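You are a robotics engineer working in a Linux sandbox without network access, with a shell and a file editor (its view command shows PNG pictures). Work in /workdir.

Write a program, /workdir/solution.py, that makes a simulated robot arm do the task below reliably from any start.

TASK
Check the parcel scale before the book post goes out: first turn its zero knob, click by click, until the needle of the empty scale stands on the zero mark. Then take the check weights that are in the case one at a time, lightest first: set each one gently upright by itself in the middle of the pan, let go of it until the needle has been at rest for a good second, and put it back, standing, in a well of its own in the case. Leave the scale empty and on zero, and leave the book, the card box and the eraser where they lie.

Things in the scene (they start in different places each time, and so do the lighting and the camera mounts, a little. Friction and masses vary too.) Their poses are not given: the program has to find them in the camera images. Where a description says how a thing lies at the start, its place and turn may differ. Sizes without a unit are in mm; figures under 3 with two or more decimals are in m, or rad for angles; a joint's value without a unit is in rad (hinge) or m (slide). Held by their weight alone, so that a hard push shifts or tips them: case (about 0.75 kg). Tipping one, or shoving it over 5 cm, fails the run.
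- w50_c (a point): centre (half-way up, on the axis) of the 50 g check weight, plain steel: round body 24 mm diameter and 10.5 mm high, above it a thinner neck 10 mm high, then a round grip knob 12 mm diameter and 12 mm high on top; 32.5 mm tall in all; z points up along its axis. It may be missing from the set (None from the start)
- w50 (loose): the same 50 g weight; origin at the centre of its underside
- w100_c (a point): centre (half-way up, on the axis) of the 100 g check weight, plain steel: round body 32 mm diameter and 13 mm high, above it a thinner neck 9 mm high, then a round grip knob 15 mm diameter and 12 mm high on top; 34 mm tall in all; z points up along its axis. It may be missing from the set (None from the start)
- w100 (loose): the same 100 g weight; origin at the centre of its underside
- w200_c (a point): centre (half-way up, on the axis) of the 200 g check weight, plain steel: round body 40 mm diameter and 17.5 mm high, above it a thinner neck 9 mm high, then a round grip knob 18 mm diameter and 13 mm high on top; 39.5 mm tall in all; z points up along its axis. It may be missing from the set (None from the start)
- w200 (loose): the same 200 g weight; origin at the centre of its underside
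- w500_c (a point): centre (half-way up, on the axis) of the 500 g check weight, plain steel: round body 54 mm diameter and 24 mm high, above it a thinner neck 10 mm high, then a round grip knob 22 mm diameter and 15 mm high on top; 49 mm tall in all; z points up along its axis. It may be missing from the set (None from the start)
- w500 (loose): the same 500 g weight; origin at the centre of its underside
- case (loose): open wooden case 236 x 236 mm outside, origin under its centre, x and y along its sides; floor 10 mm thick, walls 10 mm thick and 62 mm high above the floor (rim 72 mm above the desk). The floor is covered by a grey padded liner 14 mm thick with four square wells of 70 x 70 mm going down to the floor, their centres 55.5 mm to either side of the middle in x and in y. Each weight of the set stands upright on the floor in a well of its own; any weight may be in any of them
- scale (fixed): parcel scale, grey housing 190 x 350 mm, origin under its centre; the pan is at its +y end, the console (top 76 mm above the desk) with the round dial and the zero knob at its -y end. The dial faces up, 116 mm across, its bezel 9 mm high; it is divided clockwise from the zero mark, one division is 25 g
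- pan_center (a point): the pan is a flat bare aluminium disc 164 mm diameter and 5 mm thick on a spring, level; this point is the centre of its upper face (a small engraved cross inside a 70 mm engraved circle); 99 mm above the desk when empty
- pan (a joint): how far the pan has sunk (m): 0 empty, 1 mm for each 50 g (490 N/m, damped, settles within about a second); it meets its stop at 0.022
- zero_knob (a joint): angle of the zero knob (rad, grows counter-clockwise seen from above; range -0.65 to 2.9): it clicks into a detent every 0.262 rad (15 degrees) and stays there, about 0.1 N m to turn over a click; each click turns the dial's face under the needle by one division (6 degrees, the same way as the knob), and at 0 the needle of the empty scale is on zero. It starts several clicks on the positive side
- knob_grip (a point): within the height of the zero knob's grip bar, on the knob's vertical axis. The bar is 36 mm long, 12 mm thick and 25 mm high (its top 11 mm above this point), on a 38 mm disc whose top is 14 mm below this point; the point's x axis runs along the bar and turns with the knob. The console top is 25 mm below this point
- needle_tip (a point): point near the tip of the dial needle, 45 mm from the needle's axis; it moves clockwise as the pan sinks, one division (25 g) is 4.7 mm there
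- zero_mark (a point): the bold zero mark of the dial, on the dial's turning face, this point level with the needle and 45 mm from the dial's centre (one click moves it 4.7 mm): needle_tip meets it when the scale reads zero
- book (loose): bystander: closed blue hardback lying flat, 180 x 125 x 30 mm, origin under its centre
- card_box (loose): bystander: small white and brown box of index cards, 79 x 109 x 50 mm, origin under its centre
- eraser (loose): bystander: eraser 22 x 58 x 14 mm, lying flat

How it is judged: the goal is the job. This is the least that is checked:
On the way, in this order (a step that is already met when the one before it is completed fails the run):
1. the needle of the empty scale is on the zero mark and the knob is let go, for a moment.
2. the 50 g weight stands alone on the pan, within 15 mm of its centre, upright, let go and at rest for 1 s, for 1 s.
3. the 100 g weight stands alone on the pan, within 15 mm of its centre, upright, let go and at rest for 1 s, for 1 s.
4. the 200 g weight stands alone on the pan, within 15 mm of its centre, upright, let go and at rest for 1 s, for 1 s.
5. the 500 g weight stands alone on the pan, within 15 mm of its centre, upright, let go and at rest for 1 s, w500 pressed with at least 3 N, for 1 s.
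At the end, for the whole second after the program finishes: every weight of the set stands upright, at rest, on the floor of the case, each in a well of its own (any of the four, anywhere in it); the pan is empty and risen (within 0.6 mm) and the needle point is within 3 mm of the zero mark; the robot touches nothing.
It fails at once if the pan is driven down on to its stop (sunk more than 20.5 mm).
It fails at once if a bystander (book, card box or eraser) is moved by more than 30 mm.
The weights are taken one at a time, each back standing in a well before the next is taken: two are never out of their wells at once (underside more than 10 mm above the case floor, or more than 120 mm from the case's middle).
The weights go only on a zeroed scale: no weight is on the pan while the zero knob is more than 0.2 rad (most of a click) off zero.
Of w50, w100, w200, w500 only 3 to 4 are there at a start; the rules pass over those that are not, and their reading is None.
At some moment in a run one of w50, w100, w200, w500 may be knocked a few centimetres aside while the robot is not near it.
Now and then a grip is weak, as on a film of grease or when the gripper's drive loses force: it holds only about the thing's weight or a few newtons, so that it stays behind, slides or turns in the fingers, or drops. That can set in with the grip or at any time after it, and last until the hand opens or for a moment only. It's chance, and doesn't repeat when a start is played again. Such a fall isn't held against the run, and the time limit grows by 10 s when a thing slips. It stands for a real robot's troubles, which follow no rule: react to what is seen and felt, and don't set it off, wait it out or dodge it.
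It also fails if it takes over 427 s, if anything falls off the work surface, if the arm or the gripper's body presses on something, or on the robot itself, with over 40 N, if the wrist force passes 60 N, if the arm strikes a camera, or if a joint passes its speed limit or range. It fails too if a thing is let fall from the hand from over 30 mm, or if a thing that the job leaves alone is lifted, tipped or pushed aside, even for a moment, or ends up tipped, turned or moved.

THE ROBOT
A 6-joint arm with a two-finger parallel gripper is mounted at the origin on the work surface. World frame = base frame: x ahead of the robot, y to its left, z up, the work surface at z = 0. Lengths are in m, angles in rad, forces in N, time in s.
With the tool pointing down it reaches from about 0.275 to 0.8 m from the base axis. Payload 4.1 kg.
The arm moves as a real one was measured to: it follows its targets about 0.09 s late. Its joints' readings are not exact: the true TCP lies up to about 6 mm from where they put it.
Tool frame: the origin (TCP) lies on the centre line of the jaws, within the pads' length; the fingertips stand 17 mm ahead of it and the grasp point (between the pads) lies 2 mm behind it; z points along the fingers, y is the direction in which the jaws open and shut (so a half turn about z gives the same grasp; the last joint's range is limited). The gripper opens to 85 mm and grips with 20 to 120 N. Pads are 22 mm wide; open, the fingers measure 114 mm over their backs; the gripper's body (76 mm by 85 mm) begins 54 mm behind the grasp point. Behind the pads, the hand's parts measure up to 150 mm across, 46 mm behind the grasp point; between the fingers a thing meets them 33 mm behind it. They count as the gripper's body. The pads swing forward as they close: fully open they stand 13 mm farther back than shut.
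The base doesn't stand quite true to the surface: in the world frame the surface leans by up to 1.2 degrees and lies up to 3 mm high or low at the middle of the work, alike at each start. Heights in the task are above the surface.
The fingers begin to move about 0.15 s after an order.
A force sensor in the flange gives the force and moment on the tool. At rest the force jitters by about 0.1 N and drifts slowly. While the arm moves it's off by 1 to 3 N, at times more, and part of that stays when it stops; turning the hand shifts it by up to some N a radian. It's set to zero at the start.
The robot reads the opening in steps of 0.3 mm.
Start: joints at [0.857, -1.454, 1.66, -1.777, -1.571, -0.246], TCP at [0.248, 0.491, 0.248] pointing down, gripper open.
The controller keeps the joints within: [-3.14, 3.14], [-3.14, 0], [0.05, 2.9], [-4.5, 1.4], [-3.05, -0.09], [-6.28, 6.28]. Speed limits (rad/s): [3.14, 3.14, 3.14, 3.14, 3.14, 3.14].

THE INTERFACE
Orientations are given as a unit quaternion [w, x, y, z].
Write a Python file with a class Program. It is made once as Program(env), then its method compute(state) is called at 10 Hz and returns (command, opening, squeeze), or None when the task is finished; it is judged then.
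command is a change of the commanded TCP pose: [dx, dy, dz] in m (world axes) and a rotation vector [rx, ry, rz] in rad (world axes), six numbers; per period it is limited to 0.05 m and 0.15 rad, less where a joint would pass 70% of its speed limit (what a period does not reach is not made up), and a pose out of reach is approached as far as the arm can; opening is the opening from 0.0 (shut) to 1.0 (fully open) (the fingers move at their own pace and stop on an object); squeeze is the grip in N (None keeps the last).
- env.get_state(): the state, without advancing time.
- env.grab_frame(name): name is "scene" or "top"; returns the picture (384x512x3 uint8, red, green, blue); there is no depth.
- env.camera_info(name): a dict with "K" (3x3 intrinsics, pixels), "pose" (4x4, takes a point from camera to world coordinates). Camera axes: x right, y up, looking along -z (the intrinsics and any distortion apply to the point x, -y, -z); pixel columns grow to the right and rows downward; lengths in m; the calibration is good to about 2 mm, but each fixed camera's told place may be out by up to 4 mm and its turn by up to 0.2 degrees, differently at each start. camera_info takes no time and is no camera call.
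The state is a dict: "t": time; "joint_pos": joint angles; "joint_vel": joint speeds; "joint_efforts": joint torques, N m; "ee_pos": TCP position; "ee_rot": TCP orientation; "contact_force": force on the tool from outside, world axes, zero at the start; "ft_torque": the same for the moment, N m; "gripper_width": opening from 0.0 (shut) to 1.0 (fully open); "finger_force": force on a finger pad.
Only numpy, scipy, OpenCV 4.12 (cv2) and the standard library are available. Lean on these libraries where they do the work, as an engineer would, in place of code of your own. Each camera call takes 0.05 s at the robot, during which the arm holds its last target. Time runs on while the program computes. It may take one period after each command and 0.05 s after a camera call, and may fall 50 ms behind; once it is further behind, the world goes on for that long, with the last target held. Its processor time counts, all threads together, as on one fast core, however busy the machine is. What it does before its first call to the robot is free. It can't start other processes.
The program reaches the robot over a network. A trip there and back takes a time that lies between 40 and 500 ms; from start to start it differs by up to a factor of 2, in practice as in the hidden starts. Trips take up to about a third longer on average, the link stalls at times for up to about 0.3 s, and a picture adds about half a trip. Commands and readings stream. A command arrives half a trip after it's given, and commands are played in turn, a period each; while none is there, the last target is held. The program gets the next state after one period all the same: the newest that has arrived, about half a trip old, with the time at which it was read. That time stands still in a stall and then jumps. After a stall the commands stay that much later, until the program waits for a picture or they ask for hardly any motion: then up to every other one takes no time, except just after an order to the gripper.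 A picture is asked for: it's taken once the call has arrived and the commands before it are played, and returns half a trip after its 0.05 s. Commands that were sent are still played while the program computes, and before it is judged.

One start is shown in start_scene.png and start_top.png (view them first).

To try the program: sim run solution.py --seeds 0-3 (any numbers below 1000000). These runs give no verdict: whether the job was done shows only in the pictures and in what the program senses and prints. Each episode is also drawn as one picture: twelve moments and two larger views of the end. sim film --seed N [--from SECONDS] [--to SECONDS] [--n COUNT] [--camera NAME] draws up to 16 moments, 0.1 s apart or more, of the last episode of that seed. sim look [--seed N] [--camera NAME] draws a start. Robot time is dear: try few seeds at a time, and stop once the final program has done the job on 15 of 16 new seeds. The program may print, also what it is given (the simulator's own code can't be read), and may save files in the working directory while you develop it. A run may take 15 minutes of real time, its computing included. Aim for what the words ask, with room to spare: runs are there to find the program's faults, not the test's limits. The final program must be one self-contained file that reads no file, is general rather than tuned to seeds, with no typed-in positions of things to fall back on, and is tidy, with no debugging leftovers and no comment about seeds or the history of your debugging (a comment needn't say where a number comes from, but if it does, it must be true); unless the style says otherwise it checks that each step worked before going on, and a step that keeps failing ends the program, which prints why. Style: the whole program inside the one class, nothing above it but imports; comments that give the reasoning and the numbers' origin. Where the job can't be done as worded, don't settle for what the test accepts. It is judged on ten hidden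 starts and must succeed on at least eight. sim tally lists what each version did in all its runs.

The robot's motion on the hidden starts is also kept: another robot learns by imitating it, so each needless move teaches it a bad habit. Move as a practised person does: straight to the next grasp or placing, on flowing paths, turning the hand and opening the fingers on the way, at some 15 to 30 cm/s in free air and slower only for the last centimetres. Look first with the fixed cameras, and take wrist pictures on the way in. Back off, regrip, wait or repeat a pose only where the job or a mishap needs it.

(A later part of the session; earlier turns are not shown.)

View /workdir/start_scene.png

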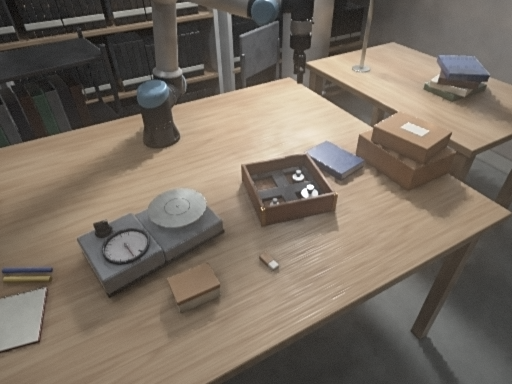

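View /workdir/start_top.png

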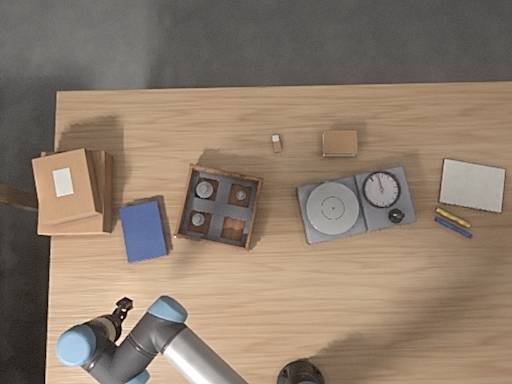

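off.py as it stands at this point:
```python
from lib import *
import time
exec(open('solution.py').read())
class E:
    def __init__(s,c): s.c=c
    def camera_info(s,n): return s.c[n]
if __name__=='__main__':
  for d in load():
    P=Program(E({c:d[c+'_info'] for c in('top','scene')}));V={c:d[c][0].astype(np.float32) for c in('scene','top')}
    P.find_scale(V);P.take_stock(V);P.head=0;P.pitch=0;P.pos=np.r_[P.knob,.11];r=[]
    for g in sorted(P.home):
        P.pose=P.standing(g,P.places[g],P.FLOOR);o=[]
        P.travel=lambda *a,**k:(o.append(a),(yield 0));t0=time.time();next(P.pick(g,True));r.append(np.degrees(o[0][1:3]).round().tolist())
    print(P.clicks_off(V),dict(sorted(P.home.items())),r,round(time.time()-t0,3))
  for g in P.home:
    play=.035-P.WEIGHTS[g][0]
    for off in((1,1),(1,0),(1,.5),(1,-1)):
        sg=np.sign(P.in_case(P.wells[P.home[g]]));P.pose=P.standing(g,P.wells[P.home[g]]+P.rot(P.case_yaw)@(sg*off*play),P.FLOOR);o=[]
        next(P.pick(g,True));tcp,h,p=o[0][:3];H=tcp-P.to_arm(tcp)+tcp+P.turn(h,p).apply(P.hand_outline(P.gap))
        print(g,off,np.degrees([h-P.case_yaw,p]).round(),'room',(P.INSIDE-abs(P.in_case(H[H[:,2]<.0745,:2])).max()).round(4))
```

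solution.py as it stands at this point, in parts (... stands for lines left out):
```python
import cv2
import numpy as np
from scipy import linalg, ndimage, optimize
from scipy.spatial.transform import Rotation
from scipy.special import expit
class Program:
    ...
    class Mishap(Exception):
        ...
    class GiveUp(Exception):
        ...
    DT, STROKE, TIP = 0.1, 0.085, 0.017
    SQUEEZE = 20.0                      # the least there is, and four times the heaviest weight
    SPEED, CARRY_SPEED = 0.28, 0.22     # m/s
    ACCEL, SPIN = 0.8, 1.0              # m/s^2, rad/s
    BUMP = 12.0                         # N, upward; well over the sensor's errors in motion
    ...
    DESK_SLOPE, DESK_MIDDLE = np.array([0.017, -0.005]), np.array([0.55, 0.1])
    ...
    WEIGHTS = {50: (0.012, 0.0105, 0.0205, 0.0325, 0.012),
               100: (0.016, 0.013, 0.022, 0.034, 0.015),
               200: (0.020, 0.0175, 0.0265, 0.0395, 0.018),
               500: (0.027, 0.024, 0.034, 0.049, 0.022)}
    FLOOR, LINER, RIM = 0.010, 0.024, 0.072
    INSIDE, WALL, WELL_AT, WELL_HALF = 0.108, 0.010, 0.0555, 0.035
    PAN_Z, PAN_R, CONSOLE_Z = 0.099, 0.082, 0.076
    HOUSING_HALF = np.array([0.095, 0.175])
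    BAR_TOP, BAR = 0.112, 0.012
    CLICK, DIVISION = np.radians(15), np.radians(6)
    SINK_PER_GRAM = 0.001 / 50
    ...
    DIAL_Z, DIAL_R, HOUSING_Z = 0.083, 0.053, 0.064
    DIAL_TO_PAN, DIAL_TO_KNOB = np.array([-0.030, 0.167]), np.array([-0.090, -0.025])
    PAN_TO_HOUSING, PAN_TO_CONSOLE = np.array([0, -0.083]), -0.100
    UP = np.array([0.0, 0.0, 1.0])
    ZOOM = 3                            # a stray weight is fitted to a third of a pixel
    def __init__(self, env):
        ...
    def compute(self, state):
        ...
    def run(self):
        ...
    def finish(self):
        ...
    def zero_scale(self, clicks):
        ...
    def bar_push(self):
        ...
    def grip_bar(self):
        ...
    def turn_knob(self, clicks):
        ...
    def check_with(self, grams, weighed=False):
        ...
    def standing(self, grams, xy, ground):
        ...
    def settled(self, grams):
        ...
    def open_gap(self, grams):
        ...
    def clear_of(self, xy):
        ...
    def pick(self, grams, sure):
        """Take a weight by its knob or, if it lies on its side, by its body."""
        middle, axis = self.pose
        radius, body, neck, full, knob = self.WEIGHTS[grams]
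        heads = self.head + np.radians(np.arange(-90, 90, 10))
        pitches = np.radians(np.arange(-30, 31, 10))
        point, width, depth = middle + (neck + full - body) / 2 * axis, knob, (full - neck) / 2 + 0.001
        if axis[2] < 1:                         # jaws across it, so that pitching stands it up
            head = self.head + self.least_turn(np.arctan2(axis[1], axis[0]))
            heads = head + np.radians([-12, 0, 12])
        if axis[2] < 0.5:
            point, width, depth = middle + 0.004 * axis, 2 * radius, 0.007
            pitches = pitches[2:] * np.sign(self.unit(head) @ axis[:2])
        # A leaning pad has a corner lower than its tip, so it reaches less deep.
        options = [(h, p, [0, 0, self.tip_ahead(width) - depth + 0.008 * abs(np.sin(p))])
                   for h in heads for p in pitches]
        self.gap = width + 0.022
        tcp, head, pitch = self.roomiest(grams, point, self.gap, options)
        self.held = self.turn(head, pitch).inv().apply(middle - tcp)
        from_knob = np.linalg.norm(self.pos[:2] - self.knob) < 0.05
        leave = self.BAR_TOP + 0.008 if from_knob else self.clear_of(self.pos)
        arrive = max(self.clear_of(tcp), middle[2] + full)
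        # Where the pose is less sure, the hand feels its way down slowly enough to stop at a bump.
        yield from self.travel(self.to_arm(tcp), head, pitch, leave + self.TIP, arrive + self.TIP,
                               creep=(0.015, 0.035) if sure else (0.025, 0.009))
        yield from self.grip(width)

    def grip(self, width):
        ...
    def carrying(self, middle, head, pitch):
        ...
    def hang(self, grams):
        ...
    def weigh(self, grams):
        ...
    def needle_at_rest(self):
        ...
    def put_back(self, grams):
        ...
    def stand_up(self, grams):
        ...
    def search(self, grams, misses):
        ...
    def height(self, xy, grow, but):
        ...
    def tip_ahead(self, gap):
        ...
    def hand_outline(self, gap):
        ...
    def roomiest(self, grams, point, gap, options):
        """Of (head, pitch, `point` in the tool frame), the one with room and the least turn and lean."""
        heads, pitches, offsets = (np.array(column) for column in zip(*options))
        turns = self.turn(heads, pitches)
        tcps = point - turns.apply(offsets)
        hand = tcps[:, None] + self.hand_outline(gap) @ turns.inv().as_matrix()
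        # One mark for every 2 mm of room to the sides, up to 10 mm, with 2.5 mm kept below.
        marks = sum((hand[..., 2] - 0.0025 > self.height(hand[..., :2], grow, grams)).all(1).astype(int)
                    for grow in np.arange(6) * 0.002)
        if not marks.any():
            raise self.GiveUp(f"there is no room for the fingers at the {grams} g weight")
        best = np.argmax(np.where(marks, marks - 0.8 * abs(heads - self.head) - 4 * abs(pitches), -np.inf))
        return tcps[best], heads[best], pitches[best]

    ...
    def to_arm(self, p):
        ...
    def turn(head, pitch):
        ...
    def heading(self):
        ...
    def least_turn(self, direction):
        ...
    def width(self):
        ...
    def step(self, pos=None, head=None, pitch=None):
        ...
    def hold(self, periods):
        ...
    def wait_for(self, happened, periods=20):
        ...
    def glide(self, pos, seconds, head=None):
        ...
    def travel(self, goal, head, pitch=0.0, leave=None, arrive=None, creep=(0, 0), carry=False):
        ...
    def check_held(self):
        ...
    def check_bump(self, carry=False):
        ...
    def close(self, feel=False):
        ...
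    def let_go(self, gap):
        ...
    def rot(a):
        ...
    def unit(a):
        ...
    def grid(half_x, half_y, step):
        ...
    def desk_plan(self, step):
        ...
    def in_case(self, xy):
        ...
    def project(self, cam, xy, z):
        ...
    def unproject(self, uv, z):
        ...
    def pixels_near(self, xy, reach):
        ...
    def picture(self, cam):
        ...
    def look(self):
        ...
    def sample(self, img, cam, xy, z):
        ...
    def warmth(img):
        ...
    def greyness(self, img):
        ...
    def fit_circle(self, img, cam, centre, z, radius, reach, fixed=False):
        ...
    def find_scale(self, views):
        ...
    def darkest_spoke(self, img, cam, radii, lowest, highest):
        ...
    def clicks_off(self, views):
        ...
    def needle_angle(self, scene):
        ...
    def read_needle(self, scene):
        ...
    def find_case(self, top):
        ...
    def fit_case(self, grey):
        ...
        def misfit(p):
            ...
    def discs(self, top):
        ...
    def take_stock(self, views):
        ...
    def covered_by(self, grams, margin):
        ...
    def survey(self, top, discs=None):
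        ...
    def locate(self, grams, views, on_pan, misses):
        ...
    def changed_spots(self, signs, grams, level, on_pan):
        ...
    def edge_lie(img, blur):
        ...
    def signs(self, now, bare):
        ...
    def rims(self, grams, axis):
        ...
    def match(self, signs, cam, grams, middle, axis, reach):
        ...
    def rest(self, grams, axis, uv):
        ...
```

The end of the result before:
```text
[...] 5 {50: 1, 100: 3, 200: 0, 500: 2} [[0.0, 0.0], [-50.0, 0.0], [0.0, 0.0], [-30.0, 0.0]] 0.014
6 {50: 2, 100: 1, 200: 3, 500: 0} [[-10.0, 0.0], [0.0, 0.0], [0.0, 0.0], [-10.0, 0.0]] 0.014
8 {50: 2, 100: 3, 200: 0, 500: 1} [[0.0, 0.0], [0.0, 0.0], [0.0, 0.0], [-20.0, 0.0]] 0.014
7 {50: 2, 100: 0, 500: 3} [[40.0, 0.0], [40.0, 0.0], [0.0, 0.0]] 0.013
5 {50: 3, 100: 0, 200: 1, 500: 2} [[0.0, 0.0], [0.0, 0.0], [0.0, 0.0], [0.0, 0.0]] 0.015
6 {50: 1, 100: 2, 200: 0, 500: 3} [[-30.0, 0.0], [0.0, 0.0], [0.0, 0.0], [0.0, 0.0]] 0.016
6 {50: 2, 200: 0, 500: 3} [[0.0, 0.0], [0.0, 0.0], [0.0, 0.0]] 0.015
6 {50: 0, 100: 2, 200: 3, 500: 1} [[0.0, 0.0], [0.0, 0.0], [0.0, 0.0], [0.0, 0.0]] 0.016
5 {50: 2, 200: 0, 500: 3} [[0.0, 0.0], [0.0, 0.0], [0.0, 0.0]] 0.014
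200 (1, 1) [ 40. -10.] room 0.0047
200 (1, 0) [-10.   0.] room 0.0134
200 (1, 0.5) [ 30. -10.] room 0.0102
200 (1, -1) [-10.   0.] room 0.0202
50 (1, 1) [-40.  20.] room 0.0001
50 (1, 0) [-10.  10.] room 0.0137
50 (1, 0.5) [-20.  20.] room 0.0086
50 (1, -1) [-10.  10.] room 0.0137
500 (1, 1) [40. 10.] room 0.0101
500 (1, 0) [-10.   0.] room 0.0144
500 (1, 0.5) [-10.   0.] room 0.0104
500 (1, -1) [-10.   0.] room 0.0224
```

```bash
cd /workdir; python3 - <<'E'
s=open('/workdir/solution.py').read()
s=s.replace("""        # One mark for every 2 mm of room to the sides, up to 10 mm, with 2.5 mm kept below.
        marks = sum((hand[..., 2] - 0.0025 > self.height(hand[..., :2], grow, grams)).all(1).astype(int)
                    for grow in np.arange(6) * 0.002)
""","""        # Marks for every 2 mm of room to the sides, most for the first; 2.5 mm are kept below.
        marks = sum(mark * (hand[..., 2] - 0.0025 > self.height(hand[..., :2], 0.002 * n, grams)).all(1)
                    for n, mark in enumerate((1, 4, 3, 2, 1, 0.5)))
""").replace("marks - 0.8 * abs(heads - self.head) - 4 * abs(pitches)","marks - 0.6 * abs(heads - self.head) - 7 * abs(pitches)")
s=s.replace("np.arange(-30, 31, 10))\n        point","np.arange(-40, 41, 10))\n        point").replace("pitches[2:]","pitches[3:]").replace("depth + 0.008 * abs","depth + 0.01 * abs")
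open('/workdir/solution.py','w').write(s)
E
python3 off.py | tail -16; cat solution.py devtail.py > dev.py; sim run dev.py --seeds 4-7
```

```text
6 {50: 1, 100: 2, 200: 0, 500: 3} [[-30.0, 0.0], [0.0, 0.0], [0.0, 0.0], [0.0, 0.0]] 0.018
6 {50: 2, 200: 0, 500: 3} [[0.0, 0.0], [0.0, 0.0], [0.0, 0.0]] 0.016
6 {50: 0, 100: 2, 200: 3, 500: 1} [[0.0, 0.0], [0.0, 0.0], [0.0, 0.0], [0.0, 0.0]] 0.019
5 {50: 2, 200: 0, 500: 3} [[0.0, 0.0], [0.0, 0.0], [0.0, 0.0]] 0.017
200 (1, 1) [ 40. -20.] room 0.006
200 (1, 0) [-10.   0.] room 0.0134
200 (1, 0.5) [0. 0.] room 0.0072
200 (1, -1) [-10.   0.] room 0.0202
50 (1, 1) [-40.  40.] room 0.0041
50 (1, 0) [0. 0.] room 0.01
50 (1, 0.5) [-20.  10.] room 0.0065
50 (1, -1) [0. 0.] room 0.01
500 (1, 1) [-40.   0.] room 0.0092
500 (1, 0) [-10.   0.] room 0.0144
500 (1, 0.5) [-10.   0.] room 0.0104
500 (1, -1) [-10.   0.] room 0.0224
seed 4: ran (61.03 s, 0.21 s of it while the program computed)
  peaks (forces smoothed over 0.04 s; joint_speed as a share of its limit): {'wrist_N': 27.93, 'joint_speed': 0.26}
  printed:
    data/r_362496.pkl
      t=11.1 {50: [4.1, 3.1], 100: [3.0, -0.1], 200: [3.5, -1.2]} case [546.9 294.8] bias [ 5.4 -4.9] head -12 pitch 0
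      t=23.4 {100: [2.8, -0.1], 200: [3.4, -1.2]} case [546.9 294.8] bias [ 5.4 -4.9] head -12 pitch 0
    The 50 g weight reads 52 g.
      t=38.2 {50: [-2.1, -3.8], 200: [3.6, -1.2]} case [546.9 294.8] bias [ 6. -2.] head -12 pitch 0
    The 100 g weight reads 108 g.
      t=52.9 {50: [-2.4, -3.6], 100: [-0.5, -2.7]} case [547.1 294.8] bias [ 6.4 -0.1] head -12 pitch 0
    The 200 g weight reads 210 g.
      t=59.5 {50: [-2.4, -3.6], 100: [-0.3, -2.9], 200: [-0.1, 1.5]} case [547.  294.8] bias [ 6.1 -1.1] head -12 pitch 0
    Done: the weights are in their wells and the empty scale is on zero.
seed 5: ran (90.68 s, 4.01 s of it while the program computed)
  peaks (forces smoothed over 0.04 s; joint_speed as a share of its limit): {'wrist_N': 26.15, 'joint_speed': 0.26}
  printed:
    data/r_370933.pkl
      t=11.1 {50: [-4.4, 2.3], 100: [4.1, 3.8], 200: [0.8, 5.3], 500: [-5.4, 0.8]} case [512.5 287.8] bias [ 2.8 -6.2] head -2 pitch 0
      t=23.3 {100: [4.4, 3.7], 200: [0.9, 5.4], 500: [-5.3, 0.7]} case [512.4 287.9] bias [ 2.8 -6.2] head -2 pitch 0
    The 50 g weight reads 52 g.
    The 50 g weight: it slipped from the fingers.
    The 50 g weight: the fingers did not close on it as they should.
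      t=29.3 {100: [4.4, 3.8], 200: [0.8, 5.3], 500: [-5.3, 0.6]} case [512.4 287.8] bias [ 2.8 -6.2] head -2 pitch 0
      t=29.3 located True (array([577.5, -17.2, 104. ]), array([0., 0., 1.]))
      t=52.2 {50: [-1.4, -3.1], 200: [0.8, 5.4], 500: [-5.4, 0.7]} case [512.5 287.9] bias [ 2.9 -4. ] head -2 pitch 0
    The 100 g weight reads 106 g.
      t=66.5 {50: [-1.1, -2.9], 100: [-0.3, -0.4], 500: [4.4, -9.3]} case [512.8 285.7] bias [ 2.9 -3.7] head -2 pitch 0
    The 200 g weight reads 217 g.
      t=81.4 {50: [-1.0, -3.0], 100: [-0.6, -0.5], 200: [-0.4, -0.8]} case [512.9 284.5] bias [ 2.9 -3.2] head -2 pitch 0
    The 500 g weight reads 523 g.
      t=89.1 {50: [-1.0, -3.2], 100: [-0.8, -0.4], 200: [-0.5, -0.9], 500: [0.0, -1.6]} case [512.8 284.5] bias [ 3. -2.] head -2 pitch 0
    Done: the weights are in their wells and the empty scale is on zero.
seed 6: ran (56.7 s, 0.29 s of it while the program computed)
  peaks (forces smoothed over 0.04 s; joint_speed as a share of its limit): {'wrist_N': 25.76, 'joint_speed': 0.34}
  printed:
    data/r_398968.pkl
      t=10.6 {50: [-6.7, -1.9], 200: [-5.9, 3.4], 500: [-6.2, 6.7]} case [452.9 166. ] bias [ 0.6 -2.6] head -4 pitch 0
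      t=20.9 {200: [-6.1, 3.6], 500: [-6.4, 6.7]} case [453.  165.9] bias [ 0.6 -2.6] head -4 pitch 0
    The 50 g weight reads 54 g.
      t=34.0 {50: [7.1, 23.4], 500: [-6.3, 6.9]} case [452.8 165.8] bias [ 0.6 -2.6] head -4 pitch 0
    The 200 g weight reads 212 g.
      t=48.2 {50: [6.3, 23.4], 200: [-0.2, -3.1]} case [452.  165.9] bias [ 0.7 -0.4] head -44 pitch 0
    The 500 g weight reads 512 g.
      t=55.2 {50: [6.5, 23.4], 200: [-0.2, -3.1], 500: [-4.2, -1.9]} case [452.  165.8] bias [2.8 1.8] head -44 pitch 0
    Done: the weights are in their wells and the empty scale is on zero.
seed 7: ran (58.87 s, 0.21 s of it while the program computed)
  peaks (forces smoothed over 0.04 s; joint_speed as a share of its limit): {'wrist_N': 25.48, 'joint_speed': 0.26}
  printed:
    data/r_359419.pkl
      t=11.1 {100: [2.4, 1.1], 200: [-3.4, -2.9], 500: [-1.8, -3.7]} case [549.9 226.3] bias [ 0.3 -3.5] head -5 pitch 0
      t=22.3 {200: [-3.2, -2.9], 500: [-1.8, -3.7]} case [549.9 226.3] bias [ 0.3 -3.5] head -5 pitch 0
    The 100 g weight reads 108 g.
      t=35.7 {100: [-0.4, -2.2], 500: [-1.8, -3.7]} case [549.9 226.3] bias [ 0.5 -1.9] head -5 pitch 0
    The 200 g weight reads 215 g.
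      t=50.1 {100: [-0.1, -2.6], 200: [-17.8, -12.8]} case [549.4 226.1] bias [ 0.5 -1.9] head -5 pitch 0
    The 500 g weight reads 521 g.
      t=57.3 {100: [-0.5, -2.6], 200: [-17.7, -12.8], 500: [-0.5, -2.4]} case [549.3 226.1] bias [ 0.6 -0.2] head -5 pitch 0
    Done: the weights are in their wells and the empty scale is on zero.
seed 4 drawn, picture: /workdir/pics/film_40_4.png
seed 5 drawn, picture: /workdir/pics/film_40_5.png
seed 6 drawn, picture: /workdir/pics/film_40_6.png
seed 7 drawn, picture: /workdir/pics/film_40_7.png
4 run
```

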